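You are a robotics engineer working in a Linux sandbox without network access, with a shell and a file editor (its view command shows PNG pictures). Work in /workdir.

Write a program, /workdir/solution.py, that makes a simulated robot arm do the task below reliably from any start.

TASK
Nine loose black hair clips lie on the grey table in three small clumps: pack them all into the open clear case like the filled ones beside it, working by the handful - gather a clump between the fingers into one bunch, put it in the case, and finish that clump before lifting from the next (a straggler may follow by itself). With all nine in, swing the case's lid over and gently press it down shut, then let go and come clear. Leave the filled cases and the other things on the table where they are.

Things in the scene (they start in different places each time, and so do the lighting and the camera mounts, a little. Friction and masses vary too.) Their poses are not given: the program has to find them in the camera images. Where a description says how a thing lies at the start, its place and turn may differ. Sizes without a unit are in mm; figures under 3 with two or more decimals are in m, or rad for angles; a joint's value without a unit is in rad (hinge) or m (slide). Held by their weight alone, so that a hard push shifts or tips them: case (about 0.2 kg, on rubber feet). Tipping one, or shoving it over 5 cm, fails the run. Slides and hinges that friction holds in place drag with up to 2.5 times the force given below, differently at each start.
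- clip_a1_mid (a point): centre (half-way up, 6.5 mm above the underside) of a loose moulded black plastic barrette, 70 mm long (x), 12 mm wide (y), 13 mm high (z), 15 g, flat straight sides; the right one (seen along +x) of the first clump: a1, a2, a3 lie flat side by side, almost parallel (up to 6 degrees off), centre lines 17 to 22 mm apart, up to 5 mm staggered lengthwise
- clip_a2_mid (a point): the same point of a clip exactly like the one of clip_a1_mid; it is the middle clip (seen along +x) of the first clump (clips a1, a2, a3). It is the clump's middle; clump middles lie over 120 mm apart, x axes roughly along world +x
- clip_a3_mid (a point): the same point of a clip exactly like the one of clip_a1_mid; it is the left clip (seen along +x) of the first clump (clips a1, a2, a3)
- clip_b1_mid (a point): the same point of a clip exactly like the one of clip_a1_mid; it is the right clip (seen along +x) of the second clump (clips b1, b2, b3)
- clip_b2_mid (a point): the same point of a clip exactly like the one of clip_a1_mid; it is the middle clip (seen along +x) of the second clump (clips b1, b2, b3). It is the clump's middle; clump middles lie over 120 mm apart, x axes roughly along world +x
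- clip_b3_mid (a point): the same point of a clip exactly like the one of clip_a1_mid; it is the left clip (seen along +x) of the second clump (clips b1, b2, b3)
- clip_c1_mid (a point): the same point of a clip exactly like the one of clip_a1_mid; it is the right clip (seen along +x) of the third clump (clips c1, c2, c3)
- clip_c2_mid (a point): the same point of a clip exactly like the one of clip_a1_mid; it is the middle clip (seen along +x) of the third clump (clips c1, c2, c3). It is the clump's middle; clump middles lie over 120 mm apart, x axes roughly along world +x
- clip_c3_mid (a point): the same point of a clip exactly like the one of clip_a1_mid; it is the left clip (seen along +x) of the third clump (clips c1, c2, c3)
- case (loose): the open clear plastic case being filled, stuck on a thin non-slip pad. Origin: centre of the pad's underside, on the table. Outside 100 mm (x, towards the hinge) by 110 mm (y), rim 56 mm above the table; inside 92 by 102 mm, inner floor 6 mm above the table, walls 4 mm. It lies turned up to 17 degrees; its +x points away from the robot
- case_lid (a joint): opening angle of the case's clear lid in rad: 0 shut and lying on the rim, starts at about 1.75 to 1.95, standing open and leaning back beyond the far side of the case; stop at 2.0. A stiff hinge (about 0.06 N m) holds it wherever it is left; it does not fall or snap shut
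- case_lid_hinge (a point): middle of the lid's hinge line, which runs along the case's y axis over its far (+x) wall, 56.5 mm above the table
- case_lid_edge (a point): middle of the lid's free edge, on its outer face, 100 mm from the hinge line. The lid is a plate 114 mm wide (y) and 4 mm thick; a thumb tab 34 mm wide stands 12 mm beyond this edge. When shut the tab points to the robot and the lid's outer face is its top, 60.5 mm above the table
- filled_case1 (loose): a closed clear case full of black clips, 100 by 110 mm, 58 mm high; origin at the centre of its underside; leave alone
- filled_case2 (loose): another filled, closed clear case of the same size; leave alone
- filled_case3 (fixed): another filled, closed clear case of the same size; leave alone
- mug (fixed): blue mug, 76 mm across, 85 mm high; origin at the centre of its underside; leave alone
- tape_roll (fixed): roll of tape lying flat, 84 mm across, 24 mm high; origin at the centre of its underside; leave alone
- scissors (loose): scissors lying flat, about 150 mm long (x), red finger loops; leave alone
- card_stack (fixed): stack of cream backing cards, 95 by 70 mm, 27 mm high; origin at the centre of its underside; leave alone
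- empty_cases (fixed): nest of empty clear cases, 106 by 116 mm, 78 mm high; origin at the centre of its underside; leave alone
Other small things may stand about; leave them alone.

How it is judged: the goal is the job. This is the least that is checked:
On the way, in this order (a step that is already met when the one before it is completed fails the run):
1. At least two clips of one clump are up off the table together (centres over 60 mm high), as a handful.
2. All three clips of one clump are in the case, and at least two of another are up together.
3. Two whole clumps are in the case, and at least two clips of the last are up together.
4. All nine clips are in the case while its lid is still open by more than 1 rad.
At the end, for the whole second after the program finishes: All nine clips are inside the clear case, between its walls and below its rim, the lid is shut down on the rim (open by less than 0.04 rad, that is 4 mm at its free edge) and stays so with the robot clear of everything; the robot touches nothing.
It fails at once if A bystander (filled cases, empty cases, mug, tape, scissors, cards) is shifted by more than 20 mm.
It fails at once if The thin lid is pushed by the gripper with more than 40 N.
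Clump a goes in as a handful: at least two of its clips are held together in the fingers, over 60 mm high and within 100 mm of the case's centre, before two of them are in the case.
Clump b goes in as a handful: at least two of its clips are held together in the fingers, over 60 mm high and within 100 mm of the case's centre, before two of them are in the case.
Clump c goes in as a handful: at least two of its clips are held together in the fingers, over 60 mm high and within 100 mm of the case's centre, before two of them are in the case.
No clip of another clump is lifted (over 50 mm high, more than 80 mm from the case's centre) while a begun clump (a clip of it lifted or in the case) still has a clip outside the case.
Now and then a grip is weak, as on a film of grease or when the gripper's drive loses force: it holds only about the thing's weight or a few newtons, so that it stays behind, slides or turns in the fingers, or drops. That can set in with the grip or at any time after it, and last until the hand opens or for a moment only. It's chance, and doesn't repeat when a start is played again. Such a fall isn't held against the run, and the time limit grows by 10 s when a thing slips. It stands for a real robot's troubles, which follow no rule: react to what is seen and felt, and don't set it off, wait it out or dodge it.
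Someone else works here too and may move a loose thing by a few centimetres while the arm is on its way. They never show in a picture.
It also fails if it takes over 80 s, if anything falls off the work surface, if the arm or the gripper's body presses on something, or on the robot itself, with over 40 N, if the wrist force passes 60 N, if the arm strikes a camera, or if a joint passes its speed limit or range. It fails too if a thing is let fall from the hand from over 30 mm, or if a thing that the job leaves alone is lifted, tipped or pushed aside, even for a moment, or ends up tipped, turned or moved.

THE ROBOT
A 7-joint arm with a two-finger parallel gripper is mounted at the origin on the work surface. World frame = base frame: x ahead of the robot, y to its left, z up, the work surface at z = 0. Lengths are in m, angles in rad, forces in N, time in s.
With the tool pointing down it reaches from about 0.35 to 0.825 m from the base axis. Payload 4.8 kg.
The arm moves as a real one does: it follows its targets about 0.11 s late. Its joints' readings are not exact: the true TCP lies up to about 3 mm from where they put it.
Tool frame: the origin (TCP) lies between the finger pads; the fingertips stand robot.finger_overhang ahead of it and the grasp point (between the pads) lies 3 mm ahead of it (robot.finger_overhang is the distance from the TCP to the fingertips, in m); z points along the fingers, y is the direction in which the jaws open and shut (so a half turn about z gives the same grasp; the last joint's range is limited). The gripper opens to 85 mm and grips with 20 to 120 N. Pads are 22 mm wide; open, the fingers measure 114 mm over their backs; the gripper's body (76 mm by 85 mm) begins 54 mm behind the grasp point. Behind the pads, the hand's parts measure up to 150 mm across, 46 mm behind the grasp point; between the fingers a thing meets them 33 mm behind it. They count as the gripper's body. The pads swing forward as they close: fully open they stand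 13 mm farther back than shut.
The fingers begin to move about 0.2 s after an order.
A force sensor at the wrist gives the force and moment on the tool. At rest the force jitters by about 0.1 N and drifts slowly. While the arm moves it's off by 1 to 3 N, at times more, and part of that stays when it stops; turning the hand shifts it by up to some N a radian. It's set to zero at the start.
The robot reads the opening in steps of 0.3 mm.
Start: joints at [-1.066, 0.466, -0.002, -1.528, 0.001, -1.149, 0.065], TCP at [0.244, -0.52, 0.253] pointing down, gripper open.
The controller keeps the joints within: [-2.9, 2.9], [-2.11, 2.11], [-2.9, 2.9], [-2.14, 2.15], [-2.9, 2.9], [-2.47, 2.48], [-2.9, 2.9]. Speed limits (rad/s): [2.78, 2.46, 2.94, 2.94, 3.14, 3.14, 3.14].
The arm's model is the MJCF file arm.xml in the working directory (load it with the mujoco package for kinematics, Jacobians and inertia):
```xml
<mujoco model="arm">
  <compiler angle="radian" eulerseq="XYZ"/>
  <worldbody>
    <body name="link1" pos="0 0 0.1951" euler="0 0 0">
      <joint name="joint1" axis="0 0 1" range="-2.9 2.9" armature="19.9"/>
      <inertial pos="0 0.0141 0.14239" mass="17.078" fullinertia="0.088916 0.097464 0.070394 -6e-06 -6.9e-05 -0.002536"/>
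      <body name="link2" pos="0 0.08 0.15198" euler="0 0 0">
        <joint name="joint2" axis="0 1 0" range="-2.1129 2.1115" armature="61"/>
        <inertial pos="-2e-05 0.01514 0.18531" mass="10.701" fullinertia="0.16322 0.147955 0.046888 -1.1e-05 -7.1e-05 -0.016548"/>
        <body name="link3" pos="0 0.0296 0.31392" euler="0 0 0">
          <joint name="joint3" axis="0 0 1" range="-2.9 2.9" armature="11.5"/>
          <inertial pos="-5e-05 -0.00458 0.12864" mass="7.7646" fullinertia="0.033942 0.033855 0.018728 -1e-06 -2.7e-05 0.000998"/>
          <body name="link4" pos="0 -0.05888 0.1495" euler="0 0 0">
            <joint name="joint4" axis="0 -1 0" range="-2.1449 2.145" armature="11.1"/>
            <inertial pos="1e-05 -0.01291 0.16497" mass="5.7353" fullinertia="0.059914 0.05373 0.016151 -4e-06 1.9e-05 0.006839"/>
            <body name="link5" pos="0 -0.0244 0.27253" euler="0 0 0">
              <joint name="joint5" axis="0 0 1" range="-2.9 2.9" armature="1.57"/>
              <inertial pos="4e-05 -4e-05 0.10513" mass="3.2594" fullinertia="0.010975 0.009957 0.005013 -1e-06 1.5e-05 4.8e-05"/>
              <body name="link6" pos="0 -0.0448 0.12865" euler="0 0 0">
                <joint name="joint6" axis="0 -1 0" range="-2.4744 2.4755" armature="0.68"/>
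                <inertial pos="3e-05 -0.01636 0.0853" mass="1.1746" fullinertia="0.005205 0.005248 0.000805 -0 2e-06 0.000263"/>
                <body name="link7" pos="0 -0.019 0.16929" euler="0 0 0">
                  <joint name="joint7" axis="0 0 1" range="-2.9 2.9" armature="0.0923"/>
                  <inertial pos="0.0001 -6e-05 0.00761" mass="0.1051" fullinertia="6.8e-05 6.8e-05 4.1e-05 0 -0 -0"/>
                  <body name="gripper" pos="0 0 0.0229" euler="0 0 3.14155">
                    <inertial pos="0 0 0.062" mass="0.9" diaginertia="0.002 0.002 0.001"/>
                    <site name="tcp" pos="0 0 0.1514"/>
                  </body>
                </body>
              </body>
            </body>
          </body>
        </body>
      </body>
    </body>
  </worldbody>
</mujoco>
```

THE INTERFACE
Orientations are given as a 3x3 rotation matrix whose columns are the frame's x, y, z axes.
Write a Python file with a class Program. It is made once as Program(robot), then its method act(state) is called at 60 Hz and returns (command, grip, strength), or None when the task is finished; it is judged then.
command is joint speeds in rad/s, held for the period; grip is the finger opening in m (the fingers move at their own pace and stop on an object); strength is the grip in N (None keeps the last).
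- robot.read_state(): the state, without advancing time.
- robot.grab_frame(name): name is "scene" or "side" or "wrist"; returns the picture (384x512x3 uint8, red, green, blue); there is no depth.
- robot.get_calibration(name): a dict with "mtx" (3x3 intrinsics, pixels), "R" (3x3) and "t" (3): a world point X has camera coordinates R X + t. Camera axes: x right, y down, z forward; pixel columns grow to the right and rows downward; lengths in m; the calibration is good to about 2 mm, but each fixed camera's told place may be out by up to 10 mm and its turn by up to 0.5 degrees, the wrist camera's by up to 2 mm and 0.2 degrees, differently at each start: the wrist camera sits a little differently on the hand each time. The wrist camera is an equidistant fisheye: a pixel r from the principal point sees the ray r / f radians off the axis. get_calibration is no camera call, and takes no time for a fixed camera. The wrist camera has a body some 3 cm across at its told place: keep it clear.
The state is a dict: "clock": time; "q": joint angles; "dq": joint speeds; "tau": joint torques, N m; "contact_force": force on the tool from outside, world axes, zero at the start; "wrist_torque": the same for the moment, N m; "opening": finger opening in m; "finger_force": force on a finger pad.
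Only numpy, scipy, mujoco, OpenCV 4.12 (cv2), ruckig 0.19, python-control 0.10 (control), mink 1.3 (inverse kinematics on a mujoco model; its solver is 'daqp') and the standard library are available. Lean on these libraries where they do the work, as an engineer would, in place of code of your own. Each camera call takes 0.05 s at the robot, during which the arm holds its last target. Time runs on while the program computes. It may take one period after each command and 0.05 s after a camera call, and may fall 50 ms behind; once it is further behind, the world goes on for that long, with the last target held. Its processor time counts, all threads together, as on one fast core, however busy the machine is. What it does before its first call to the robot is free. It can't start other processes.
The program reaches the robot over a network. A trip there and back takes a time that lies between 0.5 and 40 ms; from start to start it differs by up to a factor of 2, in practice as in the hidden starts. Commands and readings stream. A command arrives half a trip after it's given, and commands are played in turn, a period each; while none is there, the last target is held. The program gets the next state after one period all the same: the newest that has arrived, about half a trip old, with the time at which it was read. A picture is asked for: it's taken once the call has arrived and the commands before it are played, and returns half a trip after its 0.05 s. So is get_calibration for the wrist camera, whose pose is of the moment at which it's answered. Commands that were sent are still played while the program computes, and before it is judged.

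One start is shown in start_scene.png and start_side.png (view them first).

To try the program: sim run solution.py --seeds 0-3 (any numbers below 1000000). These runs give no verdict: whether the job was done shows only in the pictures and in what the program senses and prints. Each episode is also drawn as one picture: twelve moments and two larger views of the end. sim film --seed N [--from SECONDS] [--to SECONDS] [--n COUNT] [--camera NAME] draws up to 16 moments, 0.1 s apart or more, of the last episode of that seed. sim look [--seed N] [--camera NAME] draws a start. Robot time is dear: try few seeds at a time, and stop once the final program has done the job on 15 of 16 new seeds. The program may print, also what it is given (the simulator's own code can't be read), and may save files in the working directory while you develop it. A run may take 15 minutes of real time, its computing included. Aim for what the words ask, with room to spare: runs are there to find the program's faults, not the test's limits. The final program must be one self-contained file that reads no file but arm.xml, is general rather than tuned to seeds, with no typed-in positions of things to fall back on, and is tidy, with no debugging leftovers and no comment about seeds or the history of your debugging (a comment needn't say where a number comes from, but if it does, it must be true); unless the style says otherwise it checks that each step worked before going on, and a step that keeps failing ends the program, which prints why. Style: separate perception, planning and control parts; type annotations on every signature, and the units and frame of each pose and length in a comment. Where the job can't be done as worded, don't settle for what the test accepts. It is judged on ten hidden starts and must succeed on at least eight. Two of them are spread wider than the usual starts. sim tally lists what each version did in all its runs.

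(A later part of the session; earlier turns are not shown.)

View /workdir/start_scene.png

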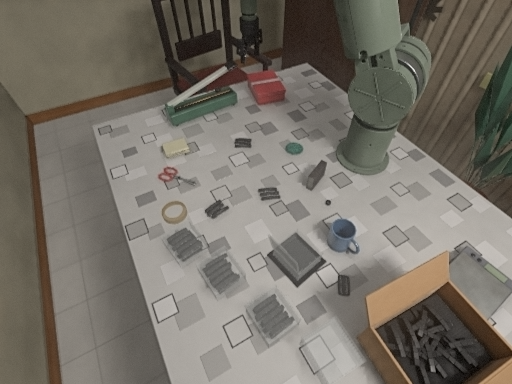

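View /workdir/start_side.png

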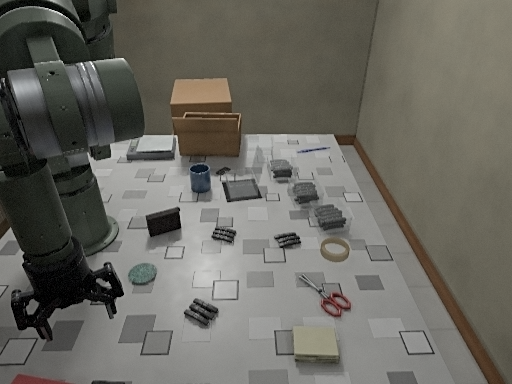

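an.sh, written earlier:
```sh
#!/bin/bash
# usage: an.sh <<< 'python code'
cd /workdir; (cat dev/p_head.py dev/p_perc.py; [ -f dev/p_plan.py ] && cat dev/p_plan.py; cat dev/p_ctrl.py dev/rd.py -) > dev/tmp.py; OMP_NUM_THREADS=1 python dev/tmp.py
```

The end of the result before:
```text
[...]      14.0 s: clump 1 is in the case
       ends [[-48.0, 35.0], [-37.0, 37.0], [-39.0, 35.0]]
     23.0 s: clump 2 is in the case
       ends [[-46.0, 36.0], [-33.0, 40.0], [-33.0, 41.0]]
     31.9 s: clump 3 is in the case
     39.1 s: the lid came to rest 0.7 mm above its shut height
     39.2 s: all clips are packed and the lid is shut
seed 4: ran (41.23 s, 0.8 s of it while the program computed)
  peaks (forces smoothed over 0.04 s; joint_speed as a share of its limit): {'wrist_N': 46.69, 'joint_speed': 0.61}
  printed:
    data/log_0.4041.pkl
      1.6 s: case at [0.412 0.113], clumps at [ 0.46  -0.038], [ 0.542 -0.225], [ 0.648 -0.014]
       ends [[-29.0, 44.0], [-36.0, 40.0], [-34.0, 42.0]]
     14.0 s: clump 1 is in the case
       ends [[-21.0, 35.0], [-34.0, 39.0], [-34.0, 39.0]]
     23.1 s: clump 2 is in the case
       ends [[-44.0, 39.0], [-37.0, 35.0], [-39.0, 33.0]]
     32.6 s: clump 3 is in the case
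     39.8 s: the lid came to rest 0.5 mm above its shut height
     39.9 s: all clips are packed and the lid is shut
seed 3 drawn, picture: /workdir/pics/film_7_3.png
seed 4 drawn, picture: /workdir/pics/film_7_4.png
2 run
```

View /workdir/pics/film_7_3.png

```bash
cd /workdir && cat >> dev/rd.py <<'E'
def peaks(T,thr=6):
    F=np.array([np.linalg.norm(x[0]['contact_force']) for x in T]); lab,n=ndimage.label(F>thr)
    return [(round(T[np.argmax(F*(lab==i))][0]['clock'],1),int(F[lab==i].max())) for i in range(1,n+1)]
E
dev/an.sh <<'E'
for k in ['0.4511','0.4041']:
    S,T=load(k); print(peaks(T))
S,T=load('0.4511'); trace(T,33.5,39,5)
E
```

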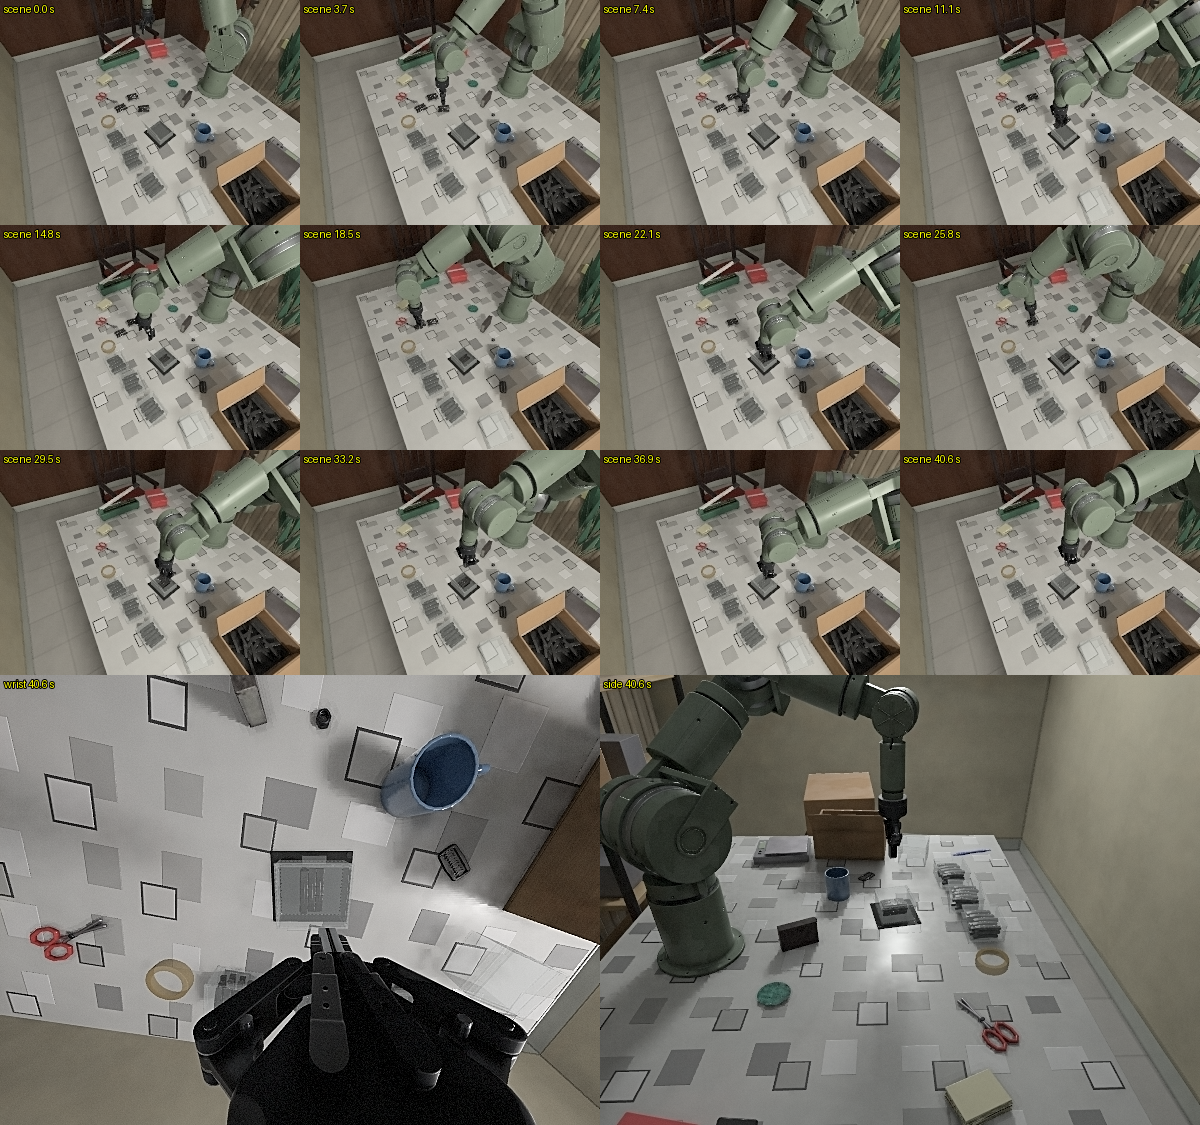

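```text
[(0.8, 8), (6.9, 39), (8.2, 30), (13.1, 52), (26.9, 10), (31.1, 25), (38.3, 12)]
[(1.1, 6), (7.1, 56), (8.1, 21), (24.0, 7), (27.4, 19), (39.0, 12)]
33.567 cmd [627.6 186.7 213.5] err [-30.8  -2.6   2.5] F [ 2.  -2.2  2.9] o 0.0 g 0.0 ff 0.0 dq 1.065
33.650 cmd [636.3 187.8 212.3] err [-17.9  -0.5   3. ] F [2.7 1.6 0.2] o 0.0 g 0.0 ff 0.0 dq 0.823
33.733 cmd [638.7 188.  206.4] err [-6.3  0.4  5.4] F [2.6 0.2 0.8] o 0.0 g 0.0 ff 0.0 dq 0.425
33.817 cmd [638.9 188.2 195.2] err [-1.2 -0.2  8.3] F [0.4 0.5 0.9] o 0.0 g 0.0 ff 0.0 dq 0.222
33.900 cmd [638.9 188.4 182.6] err [-2.   1.6 11.4] F [-1.1  0.6 -1.1] o 0.0 g 0.0 ff 0.0 dq 0.185
33.983 cmd [638.9 188.6 172.7] err [ 0.1  1.8 14. ] F [-0.1 -1.3 -0.1] o 0.0 g 0.0 ff 0.0 dq 0.216
34.067 cmd [638.5 188.5 168.5] err [ 1.1  0.8 12.2] F [ 0.9 -1.1 -0.2] o 0.0 g 0.0 ff 0.0 dq 0.155
34.150 cmd [635.2 187.5 168.1] err [4.4 0.7 8.5] F [ 0.1 -1.3 -0.8] o 0.0 g 0.0 ff 0.0 dq 0.086
34.233 cmd [629.5 186.4 168. ] err [9.  0.9 5.9] F [ 0.5 -0.8 -0.5] o 0.0 g 0.0 ff 0.0 dq 0.128
34.317 cmd [623.7 185.4 167.8] err [10.2  1.3  2.4] F [ 1.5 -1.  -0.9] o 0.0 g 0.0 ff 0.0 dq 0.245
34.400 cmd [617.9 184.3 167.6] err [ 8.4  1.5 -2. ] F [-0.7 -1.5 -1.6] o 0.0 g 0.0 ff 0.0 dq 0.284
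34.483 cmd [612.  183.3 167.3] err [ 7.   2.1 -4.1] F [ 0.1 -0.2 -0.3] o 0.0 g 0.0 ff 0.0 dq 0.261
34.567 cmd [606.2 182.2 167.1] err [ 7.2  3.3 -3.3] F [ 0.6 -1.3 -1. ] o 0.0 g 0.0 ff 0.0 dq 0.236
34.650 cmd [600.4 181.2 166.9] err [ 8.1  3.5 -0.8] F [ 0.8  0.2 -1.2] o 0.0 g 0.0 ff 0.3 dq 0.232
34.733 cmd [594.5 180.2 166.7] err [8.8 3.  1.5] F [ 0.6 -0.4 -1.4] o 0.0 g 0.0 ff 0.3 dq 0.237
34.817 cmd [588.7 179.1 166.4] err [9.1 2.7 2.5] F [1.3 0.2 0.8] o 0.0 g 0.0 ff 0.4 dq 0.236
34.900 cmd [582.9 178.  165.9] err [9.  2.4 2.6] F [2.2 0.2 1.6] o 0.0 g 0.0 ff 0.4 dq 0.236
34.983 cmd [577.  176.8 165.2] err [8.8 2.1 2. ] F [ 1.4 -0.1  0.5] o 0.0 g 0.0 ff 0.4 dq 0.236
35.067 cmd [571.2 175.7 164.4] err [8.6 1.9 1.5] F [-0.4  0.1  0.2] o 0.0 g 0.0 ff 0.3 dq 0.235
35.150 cmd [565.4 174.5 162.9] err [8.5 1.8 1.9] F [ 0.8 -0.4  1.5] o 0.0 g 0.0 ff 0.4 dq 0.232
35.233 cmd [559.5 173.3 161.3] err [8.5 1.8 2.3] F [ 0.7 -0.8 -0.1] o 0.0 g 0.0 ff 0.4 dq 0.236
35.317 cmd [553.7 172.1 158.9] err [8.6 1.8 3.5] F [ 1.1 -0.5  1.7] o 0.0 g 0.0 ff 0.4 dq 0.235
35.400 cmd [547.9 170.9 156.1] err [8.6 1.6 4.5] F [0.7 1.1 1.1] o 0.0 g 0.0 ff 0.4 dq 0.237
35.483 cmd [542.  169.7 152.8] err [8.5 1.  5.3] F [0.9 0.1 1. ] o 0.0 g 0.0 ff 0.4 dq 0.239
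35.567 cmd [536.2 168.5 148.1] err [8.3 0.  7. ] F [0.2 1.6 1.4] o 0.0 g 0.0 ff 0.4 dq 0.241
35.650 cmd [531.  167.4 142.7] err [ 7.7 -0.3  8.1] F [ 0.6 -1.1  1.5] o -0.0 g 0.0 ff 0.4 dq 0.249
35.733 cmd [526.1 166.3 136.9] err [7.1 0.6 9. ] F [ 0.9 -2.1  0.7] o -0.0 g 0.0 ff 0.4 dq 0.235
35.817 cmd [521.9 165.5 131.2] err [ 6.5  1.2 10.2] F [ 0.7 -1.   1.3] o -0.0 g 0.0 ff 0.4 dq 0.212
35.900 cmd [518.7 164.6 125.4] err [ 5.5  1.6 11.2] F [-0.  -0.3  0.5] o -0.0 g 0.0 ff 0.4 dq 0.184
35.983 cmd [516.1 164.1 119.6] err [ 4.5  1.7 11.3] F [-0.1 -0.7  2.3] o 0.0 g 0.0 ff 0.4 dq 0.145
36.067 cmd [513.9 163.5 113.7] err [ 3.9  1.5 10.4] F [-0.2 -0.1  1.5] o 0.0 g 0.0 ff 0.4 dq 0.135
36.150 cmd [512.2 163.1 108.6] err [3.1 0.9 8.6] F [-0.5 -0.2  0.9] o 0.0 g 0.0 ff 0.4 dq 0.138
36.233 cmd [511.3 162.9 105.8] err [1.7 0.3 5. ] F [-0.5  0.1  0.5] o 0.0 g 0.0 ff 0.4 dq 0.116
36.317 cmd [510.5 162.6 102.3] err [ 1.  -0.1  4.2] F [0.4 0.2 0.5] o 0.0 g 0.0 ff 0.3 dq 0.070
36.400 cmd [509.6 162.4  98.2] err [ 1.2 -0.2  5. ] F [-0.4 -0.9 -0.1] o 0.0 g 0.0 ff 0.4 dq 0.085
36.483 cmd [508.8 162.1  94.7] err [1.8 0.4 5.3] F [-0.5 -2.1  1.2] o -0.0 g 0.0 ff 0.4 dq 0.107
36.567 cmd [508.3 161.9  94. ] err [1.8 0.9 3.3] F [-0.4 -1.1  0.2] o -0.0 g 0.0 ff 0.3 dq 0.079
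36.650 cmd [508.3 161.9  93.6] err [0.9 0.7 1.9] F [ 0.2 -0.3  0.7] o 0.0 g 0.0 ff 0.3 dq 0.029
36.733 cmd [508.3 161.9  92.4] err [0.1 0.1 1.9] F [ 0.1 -0.1  0.1] o 0.0 g 0.0 ff 0.3 dq 0.029
36.817 cmd [508.3 161.9  91.2] err [0.1 0.2 2.1] F [-0.8 -0.9  0.6] o 0.0 g 0.0 ff 0.3 dq 0.030
36.900 cmd [508.3 161.9  89.9] err [0.2 0.4 2.5] F [-0.7 -1.3  0.8] o 0.0 g 0.0 ff 0.3 dq 0.031
36.983 cmd [508.3 161.9  88.7] err [0.3 0.6 2.7] F [-0.5 -1.2  0.5] o 0.0 g 0.0 ff 0.3 dq 0.033
37.067 cmd [508.3 161.9  87.4] err [0.1 0.6 2.6] F [-0.3 -1.5  0.6] o 0.0 g 0.0 ff 0.3 dq 0.032
37.150 cmd [508.3 161.9  87.9] err [-0.   0.5  0.7] F [-0.  -1.   0.6] o 0.0 g 0.0 ff 0.3 dq 0.034
37.233 cmd [508.3 161.9  87.6] err [-0.3  0.3 -0.2] F [0.2 0.3 0. ] o 0.0 g 0.0 ff 0.3 dq 0.017
37.317 cmd [508.3 161.9  87.3] err [-0.4  0.2 -0. ] F [ 0.2 -0.2  0.6] o 0.0 g 0.0 ff 0.2 dq 0.002
37.400 cmd [508.3 161.9  86.9] err [-0.4  0.2  0.3] F [ 0.3 -0.3  0.6] o 0.0 g 0.0 ff 0.2 dq 0.011
37.483 cmd [508.3 161.9  86.6] err [-0.4  0.2  0.7] F [ 0.2 -0.2  0.5] o 0.0 g 0.0 ff 0.2 dq 0.001
37.567 cmd [508.3 161.9  86.3] err [-0.4  0.3  1. ] F [-0.  -0.7  0.7] o 0.0 g 0.0 ff 0.3 dq 0.023
37.650 cmd [508.3 161.9  85.9] err [-0.2  0.8  1.2] F [ 0.2 -1.5  0.9] o 0.0 g 0.0 ff 0.3 dq 0.013
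37.733 cmd [508.3 161.9  85.6] err [0.2 0.9 1.5] F [-0.5 -1.2  0.6] o 0.0 g 0.0 ff 0.3 dq 0.007
37.817 cmd [508.3 161.9  85.3] err [0.2 0.9 1.6] F [-0.7 -1.3  0.6] o 0.0 g 0.0 ff 0.3 dq 0.010
37.900 cmd [508.3 161.9  84.9] err [0.2 0.7 1.4] F [-0.1  0.   0.4] o 0.0 g 0.0 ff 0.3 dq 0.013
37.983 cmd [508.3 161.9  84.6] err [0.4 0.1 1.2] F [-0.1  0.2  0.6] o 0.0 g 0.0 ff 0.3 dq 0.016
38.067 cmd [508.3 161.9  84.3] err [ 0.5 -0.4  1. ] F [-0.1 -0.1  0.6] o 0.0 g 0.0 ff 0.3 dq 0.011
38.150 cmd [508.3 161.9  83.9] err [ 0.6 -0.6  1. ] F [-0.5 -0.2  0.4] o 0.0 g 0.0 ff 0.3 dq 0.008
38.233 cmd [508.3 161.9  86.2] err [ 0.5 -0.7 -1.6] F [2.3 2.3 9.3] o 0.0 g 0.0 ff 4.7 dq 0.014
38.317 cmd [508.3 161.9  88. ] err [ 0.5 -0.7 -3.5] F [ 3.1  2.5 11.5] o 0.0 g 0.0 ff 5.8 dq 0.001
38.400 cmd [508.3 161.9  95.4] err [  0.6  -0.5 -10.3] F [-0.7 -0.6 -0.8] o 0.0 g 0.0 ff 0.0 dq 0.053
38.483 cmd [508.3 161.9 111. ] err [  1.4  -1.2 -21.5] F [ 1.1  0.3 -1.2] o 0.0 g 0.0 ff 0.0 dq 0.250
38.567 cmd [508.3 161.9 133.1] err [ -0.9  -4.5 -32.2] F [ 0.6 -0.8 -0.1] o 0.0 g 0.0 ff 0.0 dq 0.420
38.650 cmd [508.3 161.9 157.9] err [ -3.9  -7.4 -39.8] F [-0.6 -2.  -0.2] o 0.0 g 0.0 ff 0.0 dq 0.526
38.733 cmd [508.3 161.9 181.4] err [ -5.1  -7.7 -41.2] F [-0.3 -1.2 -1.3] o 0.0 g 0.0 ff 0.0 dq 0.568
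38.817 cmd [508.3 161.9 199.6] err [ -3.7  -5.7 -35. ] F [-1.1 -0.3 -0.7] o 0.0 g 0.0 ff 0.0 dq 0.499
38.900 cmd [508.3 161.9 209.8] err [ -1.5  -3.1 -23. ] F [-3.2 -0.8  1.7] o 0.0 g 0.0 ff 0.0 dq 0.361
38.983 cmd [508.3 161.9 213.2] err [  0.4  -1.  -10.3] F [-0.5 -1.5  1.7] o 0.0 g 0.0 ff 0.0 dq 0.220
```

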